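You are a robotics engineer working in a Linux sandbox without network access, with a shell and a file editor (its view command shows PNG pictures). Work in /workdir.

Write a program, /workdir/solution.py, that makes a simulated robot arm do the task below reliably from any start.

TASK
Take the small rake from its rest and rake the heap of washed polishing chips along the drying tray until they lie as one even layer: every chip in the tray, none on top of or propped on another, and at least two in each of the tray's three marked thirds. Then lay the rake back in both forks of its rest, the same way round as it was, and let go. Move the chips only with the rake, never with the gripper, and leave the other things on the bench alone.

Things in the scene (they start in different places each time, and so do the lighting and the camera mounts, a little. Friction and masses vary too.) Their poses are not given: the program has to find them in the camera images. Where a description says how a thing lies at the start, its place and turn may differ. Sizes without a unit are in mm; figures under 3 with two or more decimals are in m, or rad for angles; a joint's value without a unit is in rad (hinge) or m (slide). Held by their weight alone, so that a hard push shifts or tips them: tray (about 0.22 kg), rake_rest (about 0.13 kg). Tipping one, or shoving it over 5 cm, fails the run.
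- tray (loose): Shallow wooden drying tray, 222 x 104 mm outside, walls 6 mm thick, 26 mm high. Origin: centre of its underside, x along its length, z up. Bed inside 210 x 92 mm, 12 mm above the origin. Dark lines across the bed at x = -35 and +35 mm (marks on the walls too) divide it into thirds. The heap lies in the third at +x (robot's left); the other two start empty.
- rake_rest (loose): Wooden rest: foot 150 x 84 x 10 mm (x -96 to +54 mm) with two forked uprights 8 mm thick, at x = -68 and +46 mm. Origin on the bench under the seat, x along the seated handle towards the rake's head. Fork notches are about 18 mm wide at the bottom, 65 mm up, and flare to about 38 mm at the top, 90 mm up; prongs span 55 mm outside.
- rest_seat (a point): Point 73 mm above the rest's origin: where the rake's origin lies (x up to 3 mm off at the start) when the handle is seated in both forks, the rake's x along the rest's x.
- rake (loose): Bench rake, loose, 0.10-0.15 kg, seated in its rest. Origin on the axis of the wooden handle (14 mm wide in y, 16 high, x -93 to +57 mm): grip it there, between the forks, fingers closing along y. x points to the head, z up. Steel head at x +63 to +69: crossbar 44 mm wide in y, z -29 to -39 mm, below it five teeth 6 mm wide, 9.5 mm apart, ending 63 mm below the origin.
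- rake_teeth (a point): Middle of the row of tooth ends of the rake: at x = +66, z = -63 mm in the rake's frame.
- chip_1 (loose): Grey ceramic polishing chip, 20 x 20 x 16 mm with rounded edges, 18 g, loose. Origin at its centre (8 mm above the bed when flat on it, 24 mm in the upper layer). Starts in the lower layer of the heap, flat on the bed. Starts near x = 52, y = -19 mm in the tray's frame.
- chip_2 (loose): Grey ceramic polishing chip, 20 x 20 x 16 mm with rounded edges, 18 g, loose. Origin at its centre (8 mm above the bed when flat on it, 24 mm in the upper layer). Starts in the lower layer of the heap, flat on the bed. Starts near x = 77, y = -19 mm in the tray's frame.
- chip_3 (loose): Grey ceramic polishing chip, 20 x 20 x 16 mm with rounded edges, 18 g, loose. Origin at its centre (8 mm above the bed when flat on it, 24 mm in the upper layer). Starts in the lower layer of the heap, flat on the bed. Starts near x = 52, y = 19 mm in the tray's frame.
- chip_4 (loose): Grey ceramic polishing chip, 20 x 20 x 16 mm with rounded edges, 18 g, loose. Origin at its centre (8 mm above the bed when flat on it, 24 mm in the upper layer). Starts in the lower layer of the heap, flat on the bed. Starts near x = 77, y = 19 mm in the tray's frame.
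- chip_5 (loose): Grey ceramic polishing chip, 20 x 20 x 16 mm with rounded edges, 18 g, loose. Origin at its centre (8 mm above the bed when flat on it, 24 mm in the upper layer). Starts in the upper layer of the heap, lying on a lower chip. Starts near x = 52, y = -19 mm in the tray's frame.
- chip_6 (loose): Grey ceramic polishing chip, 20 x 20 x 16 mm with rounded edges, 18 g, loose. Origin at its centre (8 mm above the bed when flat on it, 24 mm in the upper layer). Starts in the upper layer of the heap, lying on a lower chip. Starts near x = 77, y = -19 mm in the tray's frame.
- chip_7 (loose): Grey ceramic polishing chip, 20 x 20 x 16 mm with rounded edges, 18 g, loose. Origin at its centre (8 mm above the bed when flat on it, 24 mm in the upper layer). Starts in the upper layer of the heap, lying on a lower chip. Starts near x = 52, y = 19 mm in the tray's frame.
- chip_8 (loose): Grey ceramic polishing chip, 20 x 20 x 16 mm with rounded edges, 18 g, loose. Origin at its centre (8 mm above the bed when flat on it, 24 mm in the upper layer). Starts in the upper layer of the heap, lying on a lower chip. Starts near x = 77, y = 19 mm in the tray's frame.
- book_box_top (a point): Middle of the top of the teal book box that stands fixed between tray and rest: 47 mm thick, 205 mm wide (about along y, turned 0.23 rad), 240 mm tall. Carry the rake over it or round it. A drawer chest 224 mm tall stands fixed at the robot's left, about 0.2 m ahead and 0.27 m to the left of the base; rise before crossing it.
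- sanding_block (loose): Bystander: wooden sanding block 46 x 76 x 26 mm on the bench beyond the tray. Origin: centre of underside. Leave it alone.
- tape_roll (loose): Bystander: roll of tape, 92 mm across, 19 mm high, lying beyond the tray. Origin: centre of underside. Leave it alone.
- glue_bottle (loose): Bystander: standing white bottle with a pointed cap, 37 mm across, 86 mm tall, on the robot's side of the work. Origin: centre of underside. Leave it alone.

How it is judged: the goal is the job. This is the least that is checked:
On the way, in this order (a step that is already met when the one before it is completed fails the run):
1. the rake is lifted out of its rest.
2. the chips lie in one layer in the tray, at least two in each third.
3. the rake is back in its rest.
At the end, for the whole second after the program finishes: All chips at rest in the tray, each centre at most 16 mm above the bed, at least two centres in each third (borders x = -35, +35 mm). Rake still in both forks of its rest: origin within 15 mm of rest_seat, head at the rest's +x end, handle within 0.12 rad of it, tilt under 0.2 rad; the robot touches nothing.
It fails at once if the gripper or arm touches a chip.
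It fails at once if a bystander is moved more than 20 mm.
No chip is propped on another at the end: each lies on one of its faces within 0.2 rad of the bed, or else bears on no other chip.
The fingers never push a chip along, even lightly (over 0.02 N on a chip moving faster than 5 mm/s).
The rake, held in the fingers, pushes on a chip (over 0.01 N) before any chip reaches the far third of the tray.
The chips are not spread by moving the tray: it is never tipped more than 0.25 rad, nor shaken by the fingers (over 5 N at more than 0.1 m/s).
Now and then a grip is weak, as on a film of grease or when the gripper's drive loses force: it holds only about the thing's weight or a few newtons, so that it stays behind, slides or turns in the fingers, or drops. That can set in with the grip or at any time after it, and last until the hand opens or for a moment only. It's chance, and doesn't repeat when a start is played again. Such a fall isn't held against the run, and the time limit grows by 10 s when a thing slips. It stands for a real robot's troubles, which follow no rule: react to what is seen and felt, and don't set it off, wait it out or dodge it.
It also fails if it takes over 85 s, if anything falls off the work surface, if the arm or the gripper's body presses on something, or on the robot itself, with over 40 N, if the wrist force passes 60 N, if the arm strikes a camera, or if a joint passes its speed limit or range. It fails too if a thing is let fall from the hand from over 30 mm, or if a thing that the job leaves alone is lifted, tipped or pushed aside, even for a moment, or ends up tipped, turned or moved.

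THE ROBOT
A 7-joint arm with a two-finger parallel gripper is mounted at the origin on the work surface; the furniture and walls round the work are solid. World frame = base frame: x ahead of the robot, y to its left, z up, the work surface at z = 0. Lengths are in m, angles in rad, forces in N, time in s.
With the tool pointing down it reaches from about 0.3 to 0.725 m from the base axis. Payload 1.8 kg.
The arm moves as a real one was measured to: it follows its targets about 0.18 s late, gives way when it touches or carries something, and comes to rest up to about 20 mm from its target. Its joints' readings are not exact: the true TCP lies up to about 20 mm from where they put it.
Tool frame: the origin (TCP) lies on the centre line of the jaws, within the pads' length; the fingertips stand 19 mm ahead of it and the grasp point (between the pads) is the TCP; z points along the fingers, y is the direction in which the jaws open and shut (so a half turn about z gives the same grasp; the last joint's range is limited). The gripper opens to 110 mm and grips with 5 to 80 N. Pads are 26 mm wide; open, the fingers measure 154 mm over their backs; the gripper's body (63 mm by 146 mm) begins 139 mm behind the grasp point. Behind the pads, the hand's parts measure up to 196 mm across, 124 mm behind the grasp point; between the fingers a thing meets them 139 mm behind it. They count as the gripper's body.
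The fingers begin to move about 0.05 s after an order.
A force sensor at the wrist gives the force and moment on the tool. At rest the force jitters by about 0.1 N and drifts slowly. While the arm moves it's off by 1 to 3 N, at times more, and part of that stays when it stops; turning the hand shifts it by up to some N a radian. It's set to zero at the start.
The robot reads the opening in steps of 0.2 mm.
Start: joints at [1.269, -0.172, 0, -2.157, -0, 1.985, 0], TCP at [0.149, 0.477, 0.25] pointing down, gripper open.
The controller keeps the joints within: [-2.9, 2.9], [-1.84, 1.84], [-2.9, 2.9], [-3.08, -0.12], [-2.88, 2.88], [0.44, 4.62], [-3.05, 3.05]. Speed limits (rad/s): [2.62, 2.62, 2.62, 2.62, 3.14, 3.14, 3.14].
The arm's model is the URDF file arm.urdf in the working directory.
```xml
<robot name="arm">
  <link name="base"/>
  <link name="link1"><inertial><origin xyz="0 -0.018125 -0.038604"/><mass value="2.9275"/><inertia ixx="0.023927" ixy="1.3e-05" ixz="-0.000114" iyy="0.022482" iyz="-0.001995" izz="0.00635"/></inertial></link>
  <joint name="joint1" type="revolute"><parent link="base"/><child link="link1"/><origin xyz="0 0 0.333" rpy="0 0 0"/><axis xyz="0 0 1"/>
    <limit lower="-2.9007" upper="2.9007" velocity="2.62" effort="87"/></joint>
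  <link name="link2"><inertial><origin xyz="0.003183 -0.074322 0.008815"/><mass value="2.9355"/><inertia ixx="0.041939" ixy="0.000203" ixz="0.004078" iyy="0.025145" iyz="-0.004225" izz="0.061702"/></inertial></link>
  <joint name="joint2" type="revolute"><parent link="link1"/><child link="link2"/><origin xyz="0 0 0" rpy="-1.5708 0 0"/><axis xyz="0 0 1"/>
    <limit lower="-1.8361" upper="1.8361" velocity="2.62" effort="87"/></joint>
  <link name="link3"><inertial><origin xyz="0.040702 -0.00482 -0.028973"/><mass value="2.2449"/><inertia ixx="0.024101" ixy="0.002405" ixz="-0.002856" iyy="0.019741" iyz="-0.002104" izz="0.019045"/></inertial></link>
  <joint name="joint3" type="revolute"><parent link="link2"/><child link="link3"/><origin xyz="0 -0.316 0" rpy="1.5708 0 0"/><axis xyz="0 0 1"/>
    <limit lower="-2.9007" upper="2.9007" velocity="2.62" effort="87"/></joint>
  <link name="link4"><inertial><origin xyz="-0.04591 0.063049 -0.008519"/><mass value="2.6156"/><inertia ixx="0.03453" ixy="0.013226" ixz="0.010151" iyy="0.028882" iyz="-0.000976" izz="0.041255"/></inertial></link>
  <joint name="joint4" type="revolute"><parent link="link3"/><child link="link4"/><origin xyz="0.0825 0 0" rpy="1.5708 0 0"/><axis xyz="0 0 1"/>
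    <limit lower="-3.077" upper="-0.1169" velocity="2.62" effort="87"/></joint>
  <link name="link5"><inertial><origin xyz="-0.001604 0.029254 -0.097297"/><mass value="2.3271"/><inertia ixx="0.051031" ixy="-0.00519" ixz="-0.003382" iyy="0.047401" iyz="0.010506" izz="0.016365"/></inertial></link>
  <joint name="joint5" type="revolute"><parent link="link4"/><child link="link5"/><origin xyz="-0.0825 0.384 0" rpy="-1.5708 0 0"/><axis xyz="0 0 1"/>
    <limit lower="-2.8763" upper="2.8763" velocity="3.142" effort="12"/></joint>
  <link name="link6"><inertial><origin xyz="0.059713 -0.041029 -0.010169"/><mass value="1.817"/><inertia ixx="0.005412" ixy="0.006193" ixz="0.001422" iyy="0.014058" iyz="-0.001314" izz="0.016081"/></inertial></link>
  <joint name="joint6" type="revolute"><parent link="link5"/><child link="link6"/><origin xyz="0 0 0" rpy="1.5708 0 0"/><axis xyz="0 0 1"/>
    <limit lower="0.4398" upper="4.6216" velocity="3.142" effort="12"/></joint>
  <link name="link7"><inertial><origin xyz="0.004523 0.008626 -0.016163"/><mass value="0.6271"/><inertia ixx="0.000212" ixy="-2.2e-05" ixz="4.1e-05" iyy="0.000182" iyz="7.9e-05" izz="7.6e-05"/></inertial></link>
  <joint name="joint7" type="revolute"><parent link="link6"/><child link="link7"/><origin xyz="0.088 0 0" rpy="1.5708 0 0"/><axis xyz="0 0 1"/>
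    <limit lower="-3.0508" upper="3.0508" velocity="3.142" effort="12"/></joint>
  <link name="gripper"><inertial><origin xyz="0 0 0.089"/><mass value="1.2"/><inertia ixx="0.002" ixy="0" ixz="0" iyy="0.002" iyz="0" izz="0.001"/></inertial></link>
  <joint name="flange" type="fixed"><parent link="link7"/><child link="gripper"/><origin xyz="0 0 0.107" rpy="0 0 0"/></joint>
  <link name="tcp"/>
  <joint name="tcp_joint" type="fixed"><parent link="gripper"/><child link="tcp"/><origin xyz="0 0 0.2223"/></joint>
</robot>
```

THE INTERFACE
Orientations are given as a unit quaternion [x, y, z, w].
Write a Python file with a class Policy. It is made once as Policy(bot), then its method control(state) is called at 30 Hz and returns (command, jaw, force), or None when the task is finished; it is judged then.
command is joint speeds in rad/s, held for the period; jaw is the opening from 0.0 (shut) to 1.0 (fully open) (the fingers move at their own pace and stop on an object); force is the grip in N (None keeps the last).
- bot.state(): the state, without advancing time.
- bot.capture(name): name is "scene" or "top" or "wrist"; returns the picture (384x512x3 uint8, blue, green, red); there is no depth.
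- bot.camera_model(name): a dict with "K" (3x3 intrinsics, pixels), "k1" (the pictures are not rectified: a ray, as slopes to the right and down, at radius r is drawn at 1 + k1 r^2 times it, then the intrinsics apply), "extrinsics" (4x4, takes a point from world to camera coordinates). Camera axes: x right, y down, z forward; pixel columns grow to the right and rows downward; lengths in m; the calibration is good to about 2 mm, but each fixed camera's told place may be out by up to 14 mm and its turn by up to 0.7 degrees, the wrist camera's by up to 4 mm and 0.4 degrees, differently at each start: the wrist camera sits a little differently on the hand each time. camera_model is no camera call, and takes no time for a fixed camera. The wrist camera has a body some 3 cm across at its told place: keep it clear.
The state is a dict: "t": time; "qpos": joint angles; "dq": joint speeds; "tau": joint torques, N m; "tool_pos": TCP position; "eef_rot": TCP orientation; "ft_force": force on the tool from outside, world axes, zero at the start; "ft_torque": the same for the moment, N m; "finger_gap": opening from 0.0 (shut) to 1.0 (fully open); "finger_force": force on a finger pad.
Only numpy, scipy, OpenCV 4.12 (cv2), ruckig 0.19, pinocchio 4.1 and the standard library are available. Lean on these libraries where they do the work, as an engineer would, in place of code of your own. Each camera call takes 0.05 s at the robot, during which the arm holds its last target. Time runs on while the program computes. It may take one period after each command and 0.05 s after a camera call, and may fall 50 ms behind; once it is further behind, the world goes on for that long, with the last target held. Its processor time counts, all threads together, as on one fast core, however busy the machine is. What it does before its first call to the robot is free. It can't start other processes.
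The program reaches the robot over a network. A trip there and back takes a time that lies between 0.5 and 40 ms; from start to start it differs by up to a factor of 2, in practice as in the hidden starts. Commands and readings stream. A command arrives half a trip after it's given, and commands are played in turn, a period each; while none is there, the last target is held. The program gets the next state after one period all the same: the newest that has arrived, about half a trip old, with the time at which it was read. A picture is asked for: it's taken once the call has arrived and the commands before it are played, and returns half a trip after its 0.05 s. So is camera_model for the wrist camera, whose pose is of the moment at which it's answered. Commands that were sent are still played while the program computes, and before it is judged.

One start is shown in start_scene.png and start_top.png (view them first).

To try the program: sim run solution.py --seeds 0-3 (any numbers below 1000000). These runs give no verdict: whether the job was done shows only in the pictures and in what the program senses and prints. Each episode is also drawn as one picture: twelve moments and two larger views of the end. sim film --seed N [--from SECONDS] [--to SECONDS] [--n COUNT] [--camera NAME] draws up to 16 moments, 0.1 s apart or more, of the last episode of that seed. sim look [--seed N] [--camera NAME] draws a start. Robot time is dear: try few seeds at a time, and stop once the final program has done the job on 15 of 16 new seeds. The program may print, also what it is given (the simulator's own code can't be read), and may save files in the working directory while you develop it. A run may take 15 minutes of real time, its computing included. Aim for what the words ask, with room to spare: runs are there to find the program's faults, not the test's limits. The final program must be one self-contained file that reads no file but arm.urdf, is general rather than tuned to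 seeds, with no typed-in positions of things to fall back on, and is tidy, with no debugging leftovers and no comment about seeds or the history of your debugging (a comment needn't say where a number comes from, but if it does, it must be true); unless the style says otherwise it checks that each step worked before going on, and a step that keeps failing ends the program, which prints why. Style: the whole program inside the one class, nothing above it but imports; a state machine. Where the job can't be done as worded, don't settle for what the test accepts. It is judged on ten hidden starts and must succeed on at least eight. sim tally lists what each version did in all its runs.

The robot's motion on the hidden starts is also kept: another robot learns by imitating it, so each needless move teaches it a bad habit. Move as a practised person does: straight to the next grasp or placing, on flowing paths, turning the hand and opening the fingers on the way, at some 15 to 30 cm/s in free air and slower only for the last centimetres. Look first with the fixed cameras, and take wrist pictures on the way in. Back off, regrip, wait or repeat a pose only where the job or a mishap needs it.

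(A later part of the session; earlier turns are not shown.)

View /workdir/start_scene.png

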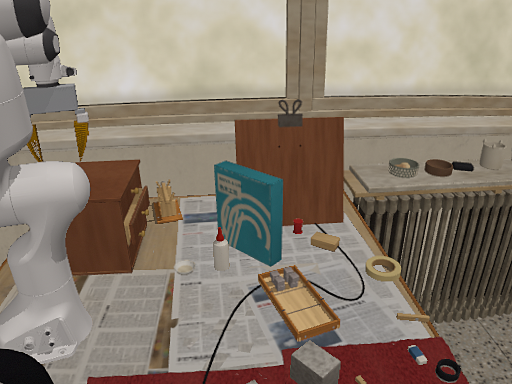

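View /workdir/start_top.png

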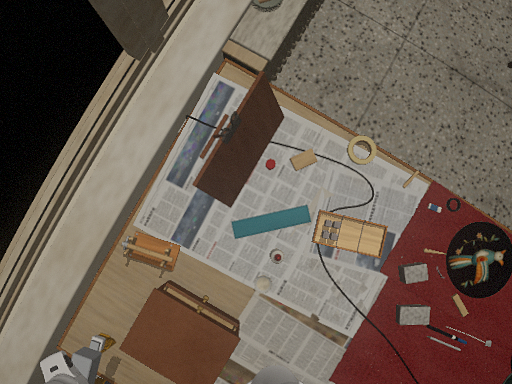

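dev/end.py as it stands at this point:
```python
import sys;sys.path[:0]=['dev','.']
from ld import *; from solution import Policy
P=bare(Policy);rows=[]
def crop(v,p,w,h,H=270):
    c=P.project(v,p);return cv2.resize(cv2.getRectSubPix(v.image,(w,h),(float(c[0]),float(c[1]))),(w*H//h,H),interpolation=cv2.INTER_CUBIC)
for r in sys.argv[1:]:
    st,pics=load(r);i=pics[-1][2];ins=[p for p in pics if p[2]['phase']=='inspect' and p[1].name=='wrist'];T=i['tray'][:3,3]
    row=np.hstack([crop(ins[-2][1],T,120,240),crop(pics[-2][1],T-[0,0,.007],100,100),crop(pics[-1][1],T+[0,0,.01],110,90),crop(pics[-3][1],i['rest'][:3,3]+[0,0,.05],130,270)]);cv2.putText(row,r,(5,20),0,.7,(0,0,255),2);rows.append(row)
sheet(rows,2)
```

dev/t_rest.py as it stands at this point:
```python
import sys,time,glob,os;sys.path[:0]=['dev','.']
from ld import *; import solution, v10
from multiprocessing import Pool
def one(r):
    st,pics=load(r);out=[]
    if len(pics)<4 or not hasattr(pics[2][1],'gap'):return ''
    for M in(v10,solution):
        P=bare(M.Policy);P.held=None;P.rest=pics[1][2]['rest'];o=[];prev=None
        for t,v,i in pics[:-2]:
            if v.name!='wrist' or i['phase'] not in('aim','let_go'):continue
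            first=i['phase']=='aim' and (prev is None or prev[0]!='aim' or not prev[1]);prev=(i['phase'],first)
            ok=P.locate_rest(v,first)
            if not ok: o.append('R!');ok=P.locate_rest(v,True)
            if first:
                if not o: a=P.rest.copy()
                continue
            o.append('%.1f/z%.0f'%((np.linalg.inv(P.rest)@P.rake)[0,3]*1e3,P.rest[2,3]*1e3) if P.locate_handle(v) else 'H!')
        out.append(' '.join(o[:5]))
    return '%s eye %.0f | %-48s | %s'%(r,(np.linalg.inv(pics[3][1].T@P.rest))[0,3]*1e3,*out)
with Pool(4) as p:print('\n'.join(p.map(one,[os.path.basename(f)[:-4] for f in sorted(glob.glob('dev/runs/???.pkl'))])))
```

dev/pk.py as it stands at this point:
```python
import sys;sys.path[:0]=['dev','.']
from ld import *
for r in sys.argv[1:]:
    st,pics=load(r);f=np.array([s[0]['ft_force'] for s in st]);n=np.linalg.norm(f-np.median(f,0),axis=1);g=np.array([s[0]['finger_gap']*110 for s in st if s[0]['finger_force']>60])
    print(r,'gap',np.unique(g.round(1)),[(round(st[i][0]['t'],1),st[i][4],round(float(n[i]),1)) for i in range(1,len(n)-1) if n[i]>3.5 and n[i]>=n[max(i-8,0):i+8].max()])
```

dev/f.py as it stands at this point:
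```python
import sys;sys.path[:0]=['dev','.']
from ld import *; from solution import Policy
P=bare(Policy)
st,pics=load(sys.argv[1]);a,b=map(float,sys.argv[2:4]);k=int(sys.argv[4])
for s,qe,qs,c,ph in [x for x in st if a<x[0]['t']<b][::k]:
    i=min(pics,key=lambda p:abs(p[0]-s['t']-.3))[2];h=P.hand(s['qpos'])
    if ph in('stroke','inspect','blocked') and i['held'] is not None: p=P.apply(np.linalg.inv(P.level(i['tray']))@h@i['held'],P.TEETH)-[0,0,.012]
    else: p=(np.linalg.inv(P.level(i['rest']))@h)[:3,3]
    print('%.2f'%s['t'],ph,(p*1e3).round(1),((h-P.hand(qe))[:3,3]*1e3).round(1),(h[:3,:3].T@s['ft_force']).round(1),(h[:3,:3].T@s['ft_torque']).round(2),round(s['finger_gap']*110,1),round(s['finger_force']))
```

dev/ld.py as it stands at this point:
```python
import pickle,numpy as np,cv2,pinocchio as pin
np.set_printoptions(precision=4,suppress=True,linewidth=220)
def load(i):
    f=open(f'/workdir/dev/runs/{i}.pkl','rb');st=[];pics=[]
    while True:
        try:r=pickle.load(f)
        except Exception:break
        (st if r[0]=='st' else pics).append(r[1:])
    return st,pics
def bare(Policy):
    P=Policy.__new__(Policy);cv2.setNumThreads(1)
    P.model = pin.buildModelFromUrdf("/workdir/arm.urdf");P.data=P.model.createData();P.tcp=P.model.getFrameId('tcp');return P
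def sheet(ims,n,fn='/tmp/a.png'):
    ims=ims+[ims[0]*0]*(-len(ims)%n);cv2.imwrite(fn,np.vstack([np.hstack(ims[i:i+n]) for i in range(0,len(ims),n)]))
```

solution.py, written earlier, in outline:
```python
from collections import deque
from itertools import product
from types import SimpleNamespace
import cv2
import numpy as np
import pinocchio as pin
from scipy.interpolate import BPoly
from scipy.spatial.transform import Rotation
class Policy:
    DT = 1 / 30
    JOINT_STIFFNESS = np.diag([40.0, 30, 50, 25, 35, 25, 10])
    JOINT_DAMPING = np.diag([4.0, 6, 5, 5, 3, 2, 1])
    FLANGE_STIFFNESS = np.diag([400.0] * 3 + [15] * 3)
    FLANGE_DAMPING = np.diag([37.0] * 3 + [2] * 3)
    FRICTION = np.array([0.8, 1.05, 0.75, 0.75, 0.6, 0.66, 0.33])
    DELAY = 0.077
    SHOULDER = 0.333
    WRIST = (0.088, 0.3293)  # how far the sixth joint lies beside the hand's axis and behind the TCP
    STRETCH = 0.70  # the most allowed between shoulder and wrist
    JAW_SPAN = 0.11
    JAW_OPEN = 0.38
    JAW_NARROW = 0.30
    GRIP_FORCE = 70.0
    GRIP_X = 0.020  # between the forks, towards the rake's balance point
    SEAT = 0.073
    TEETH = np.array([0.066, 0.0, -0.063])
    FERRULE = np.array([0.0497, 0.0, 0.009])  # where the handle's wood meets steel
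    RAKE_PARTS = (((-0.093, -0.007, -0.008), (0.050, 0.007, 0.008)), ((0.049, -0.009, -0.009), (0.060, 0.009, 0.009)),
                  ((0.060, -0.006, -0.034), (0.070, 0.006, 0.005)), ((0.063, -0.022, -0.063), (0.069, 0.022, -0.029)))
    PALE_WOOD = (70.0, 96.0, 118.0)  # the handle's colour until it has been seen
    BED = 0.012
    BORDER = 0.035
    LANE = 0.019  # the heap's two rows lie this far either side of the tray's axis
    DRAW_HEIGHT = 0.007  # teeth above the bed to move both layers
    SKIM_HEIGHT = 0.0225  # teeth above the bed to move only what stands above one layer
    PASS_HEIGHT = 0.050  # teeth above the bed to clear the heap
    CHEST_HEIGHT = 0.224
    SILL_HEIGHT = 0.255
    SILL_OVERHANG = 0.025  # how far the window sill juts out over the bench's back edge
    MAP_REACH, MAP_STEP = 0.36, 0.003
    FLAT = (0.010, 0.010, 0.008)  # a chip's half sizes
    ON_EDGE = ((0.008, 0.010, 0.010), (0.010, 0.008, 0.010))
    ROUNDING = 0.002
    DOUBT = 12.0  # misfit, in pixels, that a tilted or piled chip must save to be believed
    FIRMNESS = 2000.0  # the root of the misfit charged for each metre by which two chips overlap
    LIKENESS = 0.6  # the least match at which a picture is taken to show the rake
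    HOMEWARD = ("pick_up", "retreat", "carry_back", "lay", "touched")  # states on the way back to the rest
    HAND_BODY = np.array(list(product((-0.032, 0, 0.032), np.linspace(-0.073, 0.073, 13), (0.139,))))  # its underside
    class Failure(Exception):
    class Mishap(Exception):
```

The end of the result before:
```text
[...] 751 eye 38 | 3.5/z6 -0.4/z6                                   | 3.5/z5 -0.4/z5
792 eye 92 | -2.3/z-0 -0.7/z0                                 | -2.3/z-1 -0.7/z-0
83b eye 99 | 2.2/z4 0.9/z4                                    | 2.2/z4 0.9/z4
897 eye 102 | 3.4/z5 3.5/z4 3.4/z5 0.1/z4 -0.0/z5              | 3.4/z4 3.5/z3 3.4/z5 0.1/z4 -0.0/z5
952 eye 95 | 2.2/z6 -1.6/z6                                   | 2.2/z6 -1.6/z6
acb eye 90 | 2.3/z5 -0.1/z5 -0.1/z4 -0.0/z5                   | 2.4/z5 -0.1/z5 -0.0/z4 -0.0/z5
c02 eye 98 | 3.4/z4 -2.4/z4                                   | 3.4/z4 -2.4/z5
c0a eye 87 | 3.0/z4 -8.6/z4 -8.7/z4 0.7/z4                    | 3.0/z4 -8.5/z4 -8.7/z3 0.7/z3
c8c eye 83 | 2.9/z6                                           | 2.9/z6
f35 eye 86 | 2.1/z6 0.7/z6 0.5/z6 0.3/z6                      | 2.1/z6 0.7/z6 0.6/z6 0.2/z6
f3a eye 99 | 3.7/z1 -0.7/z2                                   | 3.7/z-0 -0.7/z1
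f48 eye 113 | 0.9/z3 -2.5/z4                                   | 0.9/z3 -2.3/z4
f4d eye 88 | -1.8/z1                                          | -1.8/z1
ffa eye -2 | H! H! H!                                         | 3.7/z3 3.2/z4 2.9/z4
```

```bash
cd /workdir && cat solution.py dev/logger.py > dev/try.py; sim run dev/try.py --seeds 100,103,28 | grep -v drawn; python3 dev/end.py ffa 23f 2ae; OMP_NUM_THREADS=1 python3 dev/t_rest.py | grep -E "^(ffa|23f|2ae)"; python3 dev/pk.py ffa 23f 2ae
```

View /tmp/a.png

```text
seed 100: ran (39.24 s, 0.33 s of it while the program computed)
  peaks (forces smoothed over 0.04 s; joint_speed as a share of its limit): {'wrist_N': 4.35, 'joint_speed': 0.37}
  printed:
    RUN ffa
    9.0 s: the rake caught on something
      chips 12.1 (81,20,f) (81,-20,f) (80,17,P) (78,-18,P) (57,19,P) (56,23,f) (55,-19,f) (55,-22,P)
    12.1 s: a chip at x = 57 mm lies on or against another; a chip at x = 55 mm lies on or against another; a chip at x = 80 mm lies on or against another; a chip at x = 78 mm lies on or against another; the far third holds fewer than two chips; the middle third holds fewer than two chips
      chips 17.1 (85,-19,e) (78,21,f) (69,-20,f) (55,23,f) (54,-22,P) (52,-19,e) (25,18,e) (10,10,e)
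    17.1 s: a chip at x = 54 mm lies on or against another; the far third holds fewer than two chips
    18.7 s: the rake caught on something
      chips 21.8 (81,-19,f) (78,-17,P) (78,22,f) (55,24,f) (55,-22,P) (55,-18,f) (17,14,P) (12,12,f)
    21.8 s: a chip at x = 55 mm lies on or against another; a chip at x = 17 mm lies on or against another; a chip at x = 78 mm lies on or against another; the far third holds fewer than two chips
      chips 26.5 (80,-19,f) (78,22,f) (55,24,f) (54,-18,f) (27,-16,e) (25,19,e) (11,-20,e) (10,11,e)
    26.5 s: the far third holds fewer than two chips
      chips 32.6 (80,-20,f) (54,-19,f) (12,-17,e) (0,-31,e) (-9,23,f) (-29,24,f) (-50,17,e) (-67,15,e)
    reach@0.0 aim@1.9 grip@2.6 lift@4.0 carry_out@4.6 stroke@7.7 blocked@9.0 inspect@9.4 stroke@12.8 inspect@14.8 stroke@17.8 blocked@18.7 inspect@19.1 stroke@22.5 inspect@24.5 stroke@27.1 inspect@30.5 carry_back@32.6 lay@35.2 let_go@36.8 done@37.8 bed -7.5 [ 0.   -0.25]
seed 103: ran (23.5 s, 0.13 s of it while the program computed)
  peaks (forces smoothed over 0.04 s; joint_speed as a share of its limit): {'wrist_N': 3.31, 'joint_speed': 0.46}
  printed:
    RUN 23f
      chips 16.9 (77,-23,f) (52,-16,f) (26,-17,e) (11,-18,e) (-8,19,f) (-27,16,f) (-53,21,e) (-71,21,f)
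    reach@0.0 aim@2.0 grip@2.6 lift@4.0 carry_out@4.5 stroke@7.5 inspect@14.8 carry_back@16.9 lay@19.5 let_go@21.0 done@22.0 bed -5.6 [ 0.  -0.2]
seed 28: ran (23.33 s, 0.13 s of it while the program computed)
  peaks (forces smoothed over 0.04 s; joint_speed as a share of its limit): {'wrist_N': 2.83, 'joint_speed': 0.42}
  printed:
    RUN 2ae
      chips 16.7 (77,-18,f) (54,-22,f) (27,-21,e) (12,-22,e) (-8,23,f) (-27,19,f) (-53,23,e) (-80,24,e)
    reach@0.0 aim@1.9 grip@2.6 lift@4.2 carry_out@4.7 stroke@7.6 inspect@14.7 carry_back@16.7 lay@19.2 let_go@20.8 done@21.9 bed -3.2 [ 0.  -0.4]
3 run
23f eye 24 | R! -0.7/z2 -4.2/z1                               | 2.4/z3 -0.7/z1
2ae eye -50 | 12.5/z1 9.2/z1                                   | 2.0/z4 -1.4/z4
ffa eye -3 | H! 8.2/z2                                        | 5.3/z1 -2.8/z2
ffa gap [11.2] [(9.0, 'blocked', 6.5), (18.7, 'blocked', 6.7), (28.9, 'stroke', 4.5)]
23f gap [11.2] [(9.5, 'stroke', 4.1)]
2ae gap [11.4] [(1.9, 'reach', 3.6), (9.4, 'stroke', 4.4)]
```

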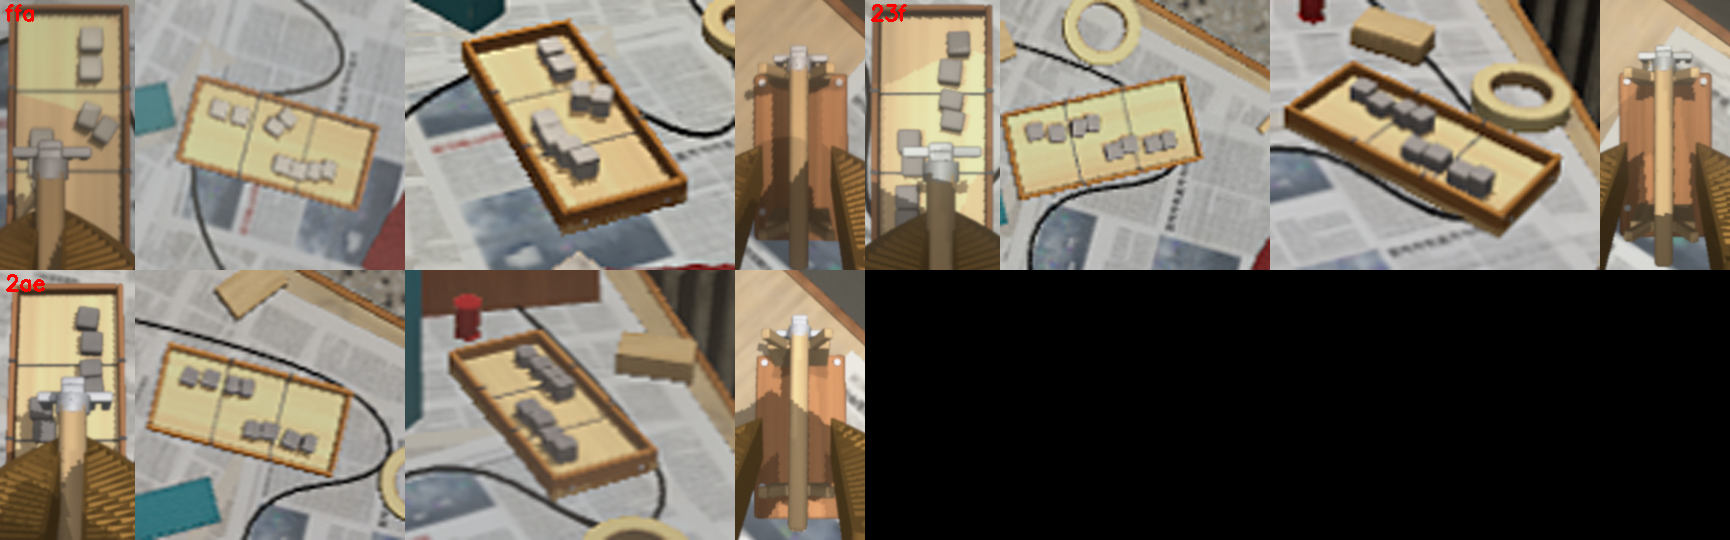

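```bash
cd /workdir && python3 dev/f.py ffa 8.4 9.3 2; python3 dev/f.py ffa 18.3 19 2; cat > dev/tr.py <<'E'
import sys;sys.path[:0]=['dev','.']
from ld import *; from solution import Policy
P=bare(Policy);out=[]
for r in sys.argv[1:]:
  r,a,b=r.split(':');st,pics=load(r)
  for k,(t,v,i) in enumerate(pics[:-1]):
    if v.name!='wrist' or not float(a)<t<float(b):continue
    T=pics[k+1][2]['tray'];im=cv2.resize(v.image,None,fx=2,fy=2,interpolation=cv2.INTER_CUBIC);print(round(t,1),i['phase'],P.vector(T),np.linalg.inv(v.T@T)[:3,3])
    for p in P.project(v,P.apply(T,P.tray_edges(np.linalg.inv(v.T@T)[:3,3])[:,0])): cv2.circle(im,tuple(np.round(p*2+.5).astype(int)),1,(0,255,0),-1)
    im=im[40:640,340:700].copy();cv2.putText(im,'%.1f %s'%(t,i['phase']),(5,20),0,.6,(0,0,255),2);out.append(im)
sheet(out,6)
E
python3 dev/tr.py ffa:7:18.6
```

View /tmp/a.png

```text
8.43 stroke [87.7 18.5 52.3] [-1.5 -7.6 10.7] [-0.6 -0.6 -2.5] [-0.01  0.73  0.01] 11.2 70
8.56 stroke [95.2 19.6 40.7] [-0.9 -1.8  6.1] [ 0.2  0.2 -1.7] [-0.01  0.72  0.01] 11.2 70
8.62 stroke [96.6 20.2 36.3] [-1.1 -0.3  4.6] [-0.2  0.2 -2.2] [0.02 0.75 0.  ] 11.2 70
8.69 stroke [96.7 20.4 33.1] [-1.3 -0.1  4.5] [ 0.2 -0.1 -1.9] [0.01 0.77 0.01] 11.2 70
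8.76 stroke [96.5 20.1 30.5] [-1.1 -0.5  5. ] [-0.1 -0.5 -1.7] [-0.04  0.78  0.  ] 11.2 70
8.82 stroke [96.4 19.7 27.8] [-0.8 -1.   5.6] [-1.  -0.1 -1.5] [-0.05  0.81  0.01] 11.2 70
8.89 stroke [96.3 19.6 24.9] [-0.8 -1.7  6.2] [-0.9  0.1 -0.9] [-0.02  0.82  0.  ] 11.2 70
8.96 blocked [97.3 19.1 22.8] [-0.3 -1.4  6.5] [1.9 0.4 4.9] [ 0.15 -0.39 -0.01] 11.2 70
9.03 blocked [99.8 18.5 22.6] [0.9 0.9 4.7] [1.7 0.6 3.4] [ 0.2 -0.2  0. ] 11.2 70
9.09 blocked [101.   18.5  22.5] [1.5 2.5 1.5] [2.4 0.7 1.3] [ 0.2  -0.17  0.  ] 11.2 70
9.16 blocked [100.8  18.2  23. ] [ 1.7  2.5 -1.6] [0.9 0.7 0.3] [0.09 0.38 0.01] 11.2 70
9.22 blocked [99.7 18.2 23.2] [ 1.3  1.8 -6.2] [0.5 0.3 0.3] [0.03 0.35 0.01] 11.2 70
9.29 blocked [93.8 17.6 25.5] [  0.6   1.  -11.1] [-0.7 -0.1 -2.4] [-0.04  0.85 -0.  ] 11.2 70
18.32 stroke [ 77.4 -19.4  54.2] [-0.6 -0.1 13. ] [-1.5 -0.1 -2.3] [-0.03  0.8   0.01] 11.2 70
18.43 stroke [ 77.1 -19.3  40.6] [-0.7 -0.3  6.5] [-1.5  0.4 -2.3] [-0.04  0.84  0.01] 11.2 70
18.50 stroke [ 76.9 -19.1  35.5] [-0.9 -0.5  4.4] [-0.9  0.4 -2.3] [0.01 0.86 0.  ] 11.2 70
18.57 stroke [ 76.9 -19.1  32.2] [-0.9 -0.8  3.9] [-0.8  0.1 -1.7] [-0.02  0.82 -0.  ] 11.2 70
18.63 stroke [ 77.  -19.3  29.7] [-0.8 -1.1  4.3] [-0.4  0.  -1.3] [-0.02  0.82  0.01] 11.2 70
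18.70 stroke [ 77.4 -19.4  27.3] [-0.6 -1.1  4.7] [-0.2  0.3  0.1] [ 0.02  0.78 -0.  ] 11.2 70
18.77 blocked [ 78.  -20.2  26.6] [ 0.3 -0.5  4.2] [0.6 1.3 4.8] [0.36 0.24 0.05] 11.2 70
18.83 blocked [ 78.4 -20.7  26.8] [ 0.9 -0.   2.7] [0.6 0.8 2.9] [0.25 0.34 0.02] 11.2 70
18.90 blocked [ 78.4 -20.8  27.1] [1.1 0.2 0.3] [0.6 0.5 0.9] [0.18 0.45 0.03] 11.2 70
18.97 blocked [ 78.5 -20.7  27.1] [ 0.9  0.4 -3.4] [0.4 0.4 0.4] [ 0.08  0.53 -0.  ] 11.2 70
7.7 find_tray [ 0.5145 -0.2443  0.0058 -0.0003  0.0001  1.2634] [0.0413 0.0104 0.4919]
8.5 stroke [ 0.5158 -0.2395  0.0047 -0.0003  0.      1.2723] [0.0665 0.0116 0.3386]
10.6 inspect [ 0.5154 -0.2438  0.0047 -0.0003  0.0009  1.2702] [-0.0539  0.0131  0.3638]
11.0 inspect [ 0.5158 -0.2419  0.0025 -0.0002  0.0015  1.2674] [-0.0469  0.0051  0.3907]
11.4 inspect [ 0.5154 -0.2427  0.0051 -0.0004  0.0017  1.2665] [-0.0079 -0.0051  0.4173]
13.5 stroke [ 0.5157 -0.2392  0.0052 -0.0004  0.0017  1.2696] [0.0794 0.0108 0.3391]
15.7 inspect [ 0.5157 -0.2429  0.0045 -0.0002  0.0023  1.2699] [-0.0566  0.0122  0.3606]
16.0 inspect [ 0.5158 -0.2424  0.003  -0.0001  0.0035  1.2698] [-0.0463  0.0051  0.3913]
16.4 inspect [ 0.5153 -0.2418  0.0033 -0.0002  0.0035  1.2664] [-0.0084 -0.0055  0.4194]
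18.4 stroke [ 0.5159 -0.2385  0.0046 -0.0002  0.0035  1.2687] [ 0.0534 -0.0262  0.338 ]
```

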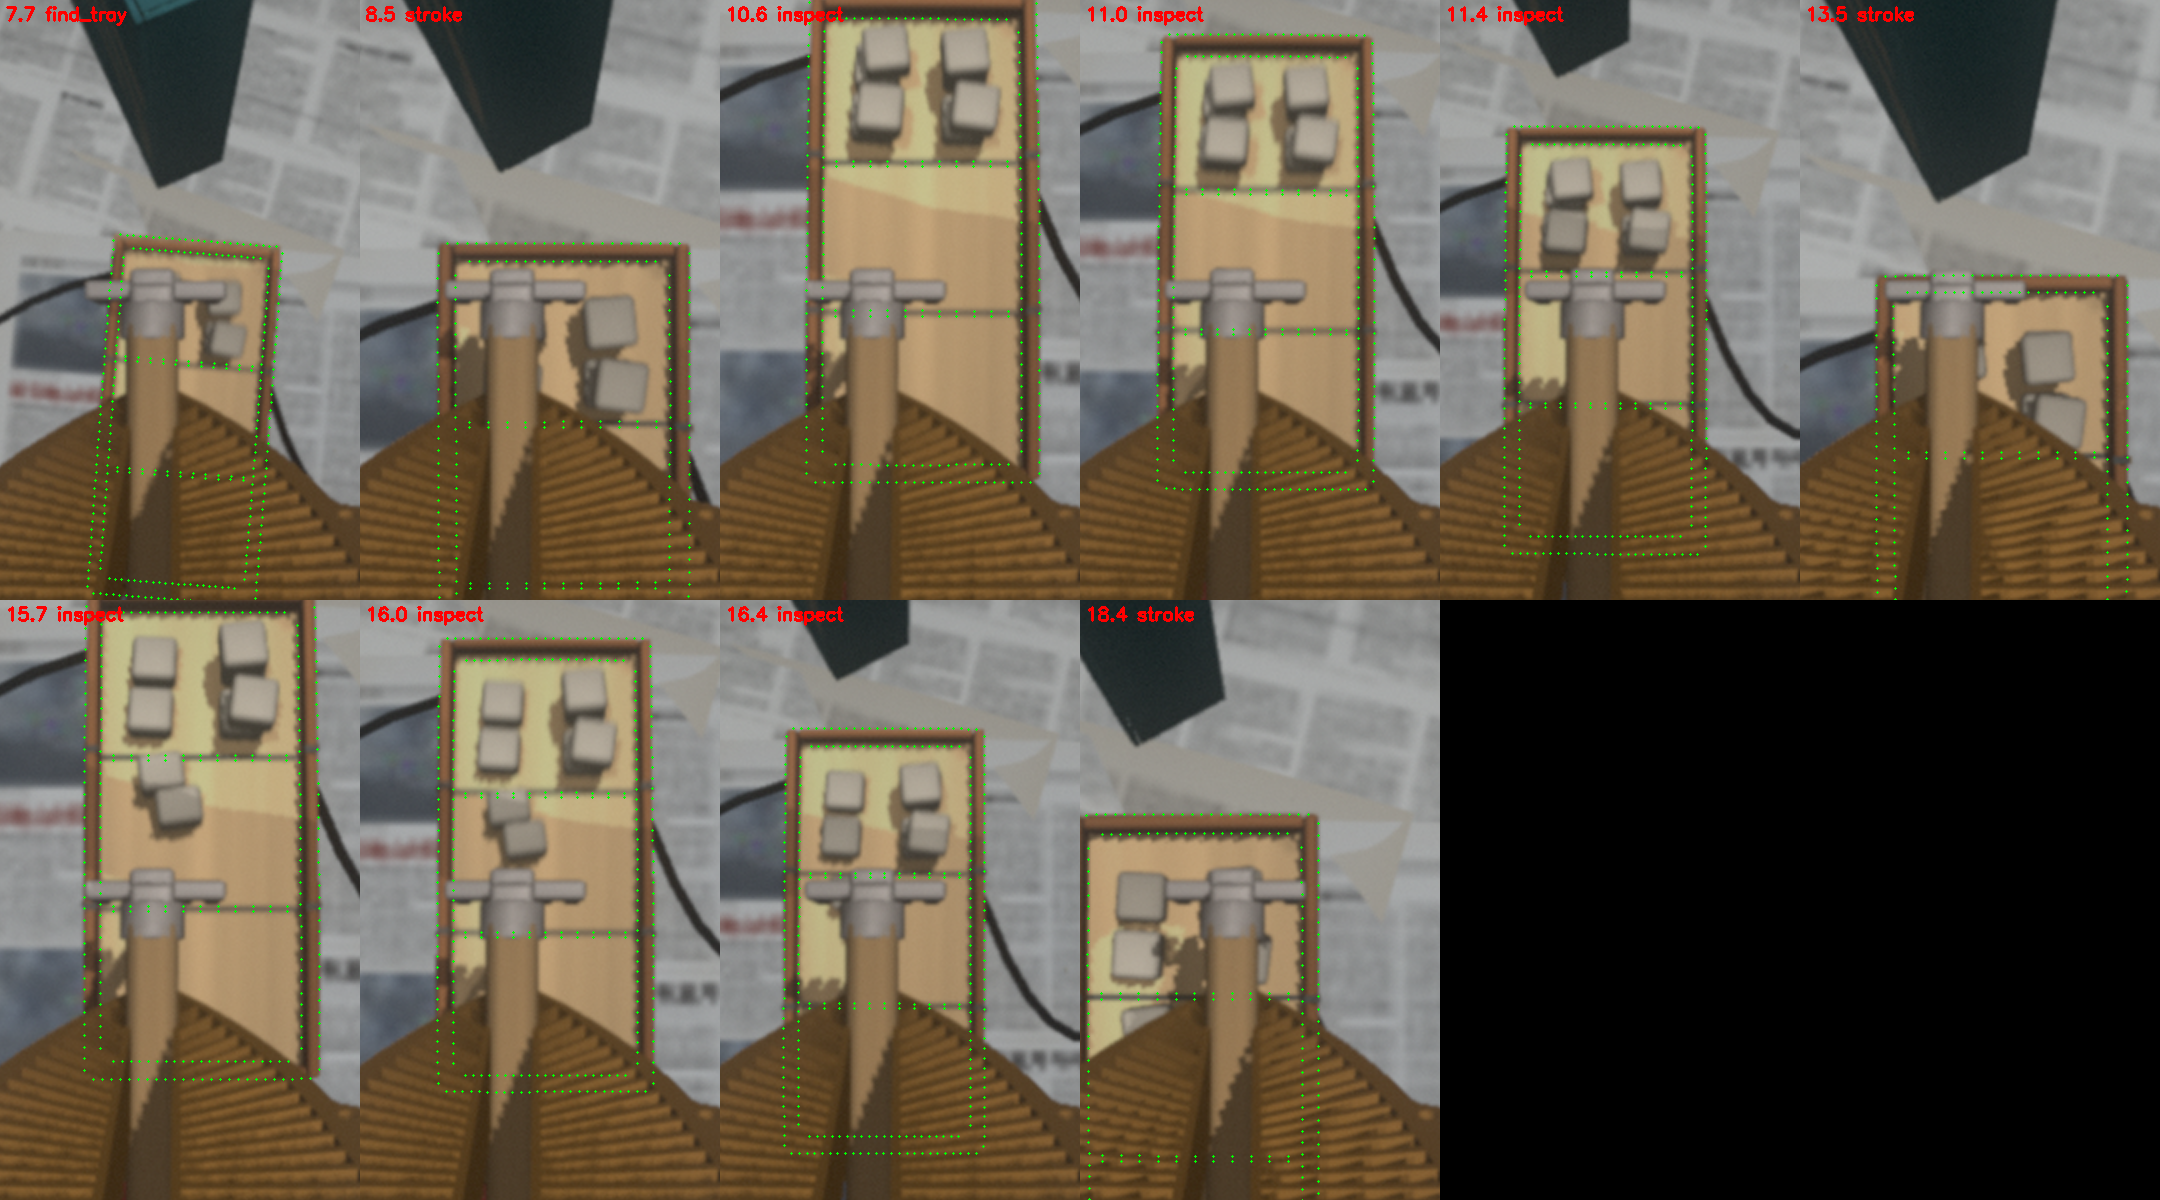

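```bash
cd /workdir && sed -i 's/,P.dbg)/)/' dev/t_chips.py; OMP_NUM_THREADS=1 python3 dev/t_chips.py ffa | sed 's/ g0//g'
```

View /tmp/a.png

```text
ffa 0.063 19 0.034 0.42
   (81,20,f) (81,-20,f) (80,17,P) (78,-18,P) (57,19,P) (56,23,f) (55,-19,f) (55,-22,P)
ffa 0.069 17 0.034 0.38
   (85,-19,e) (78,21,f) (69,-20,f) (55,23,f) (54,-22,P) (52,-19,e) (25,18,e) (10,10,e)
ffa 0.078 20 0.034 0.45
   (85,-18,e) (78,22,f) (69,-20,f) (55,24,f) (55,-21,P) (52,-18,e) (25,19,e) (10,11,e)
ffa 0.036 12 0.034 0.24
   (80,-19,f) (78,22,f) (55,23,f) (54,-18,f) (27,-16,e) (25,19,e) (11,-20,e) (10,11,e)
ffa 0.05 15 0.034 0.3
   (80,-20,f) (54,-19,f) (12,-17,e) (0,-31,e) (-9,23,f) (-29,24,f) (-50,18,e) (-68,15,e)
```

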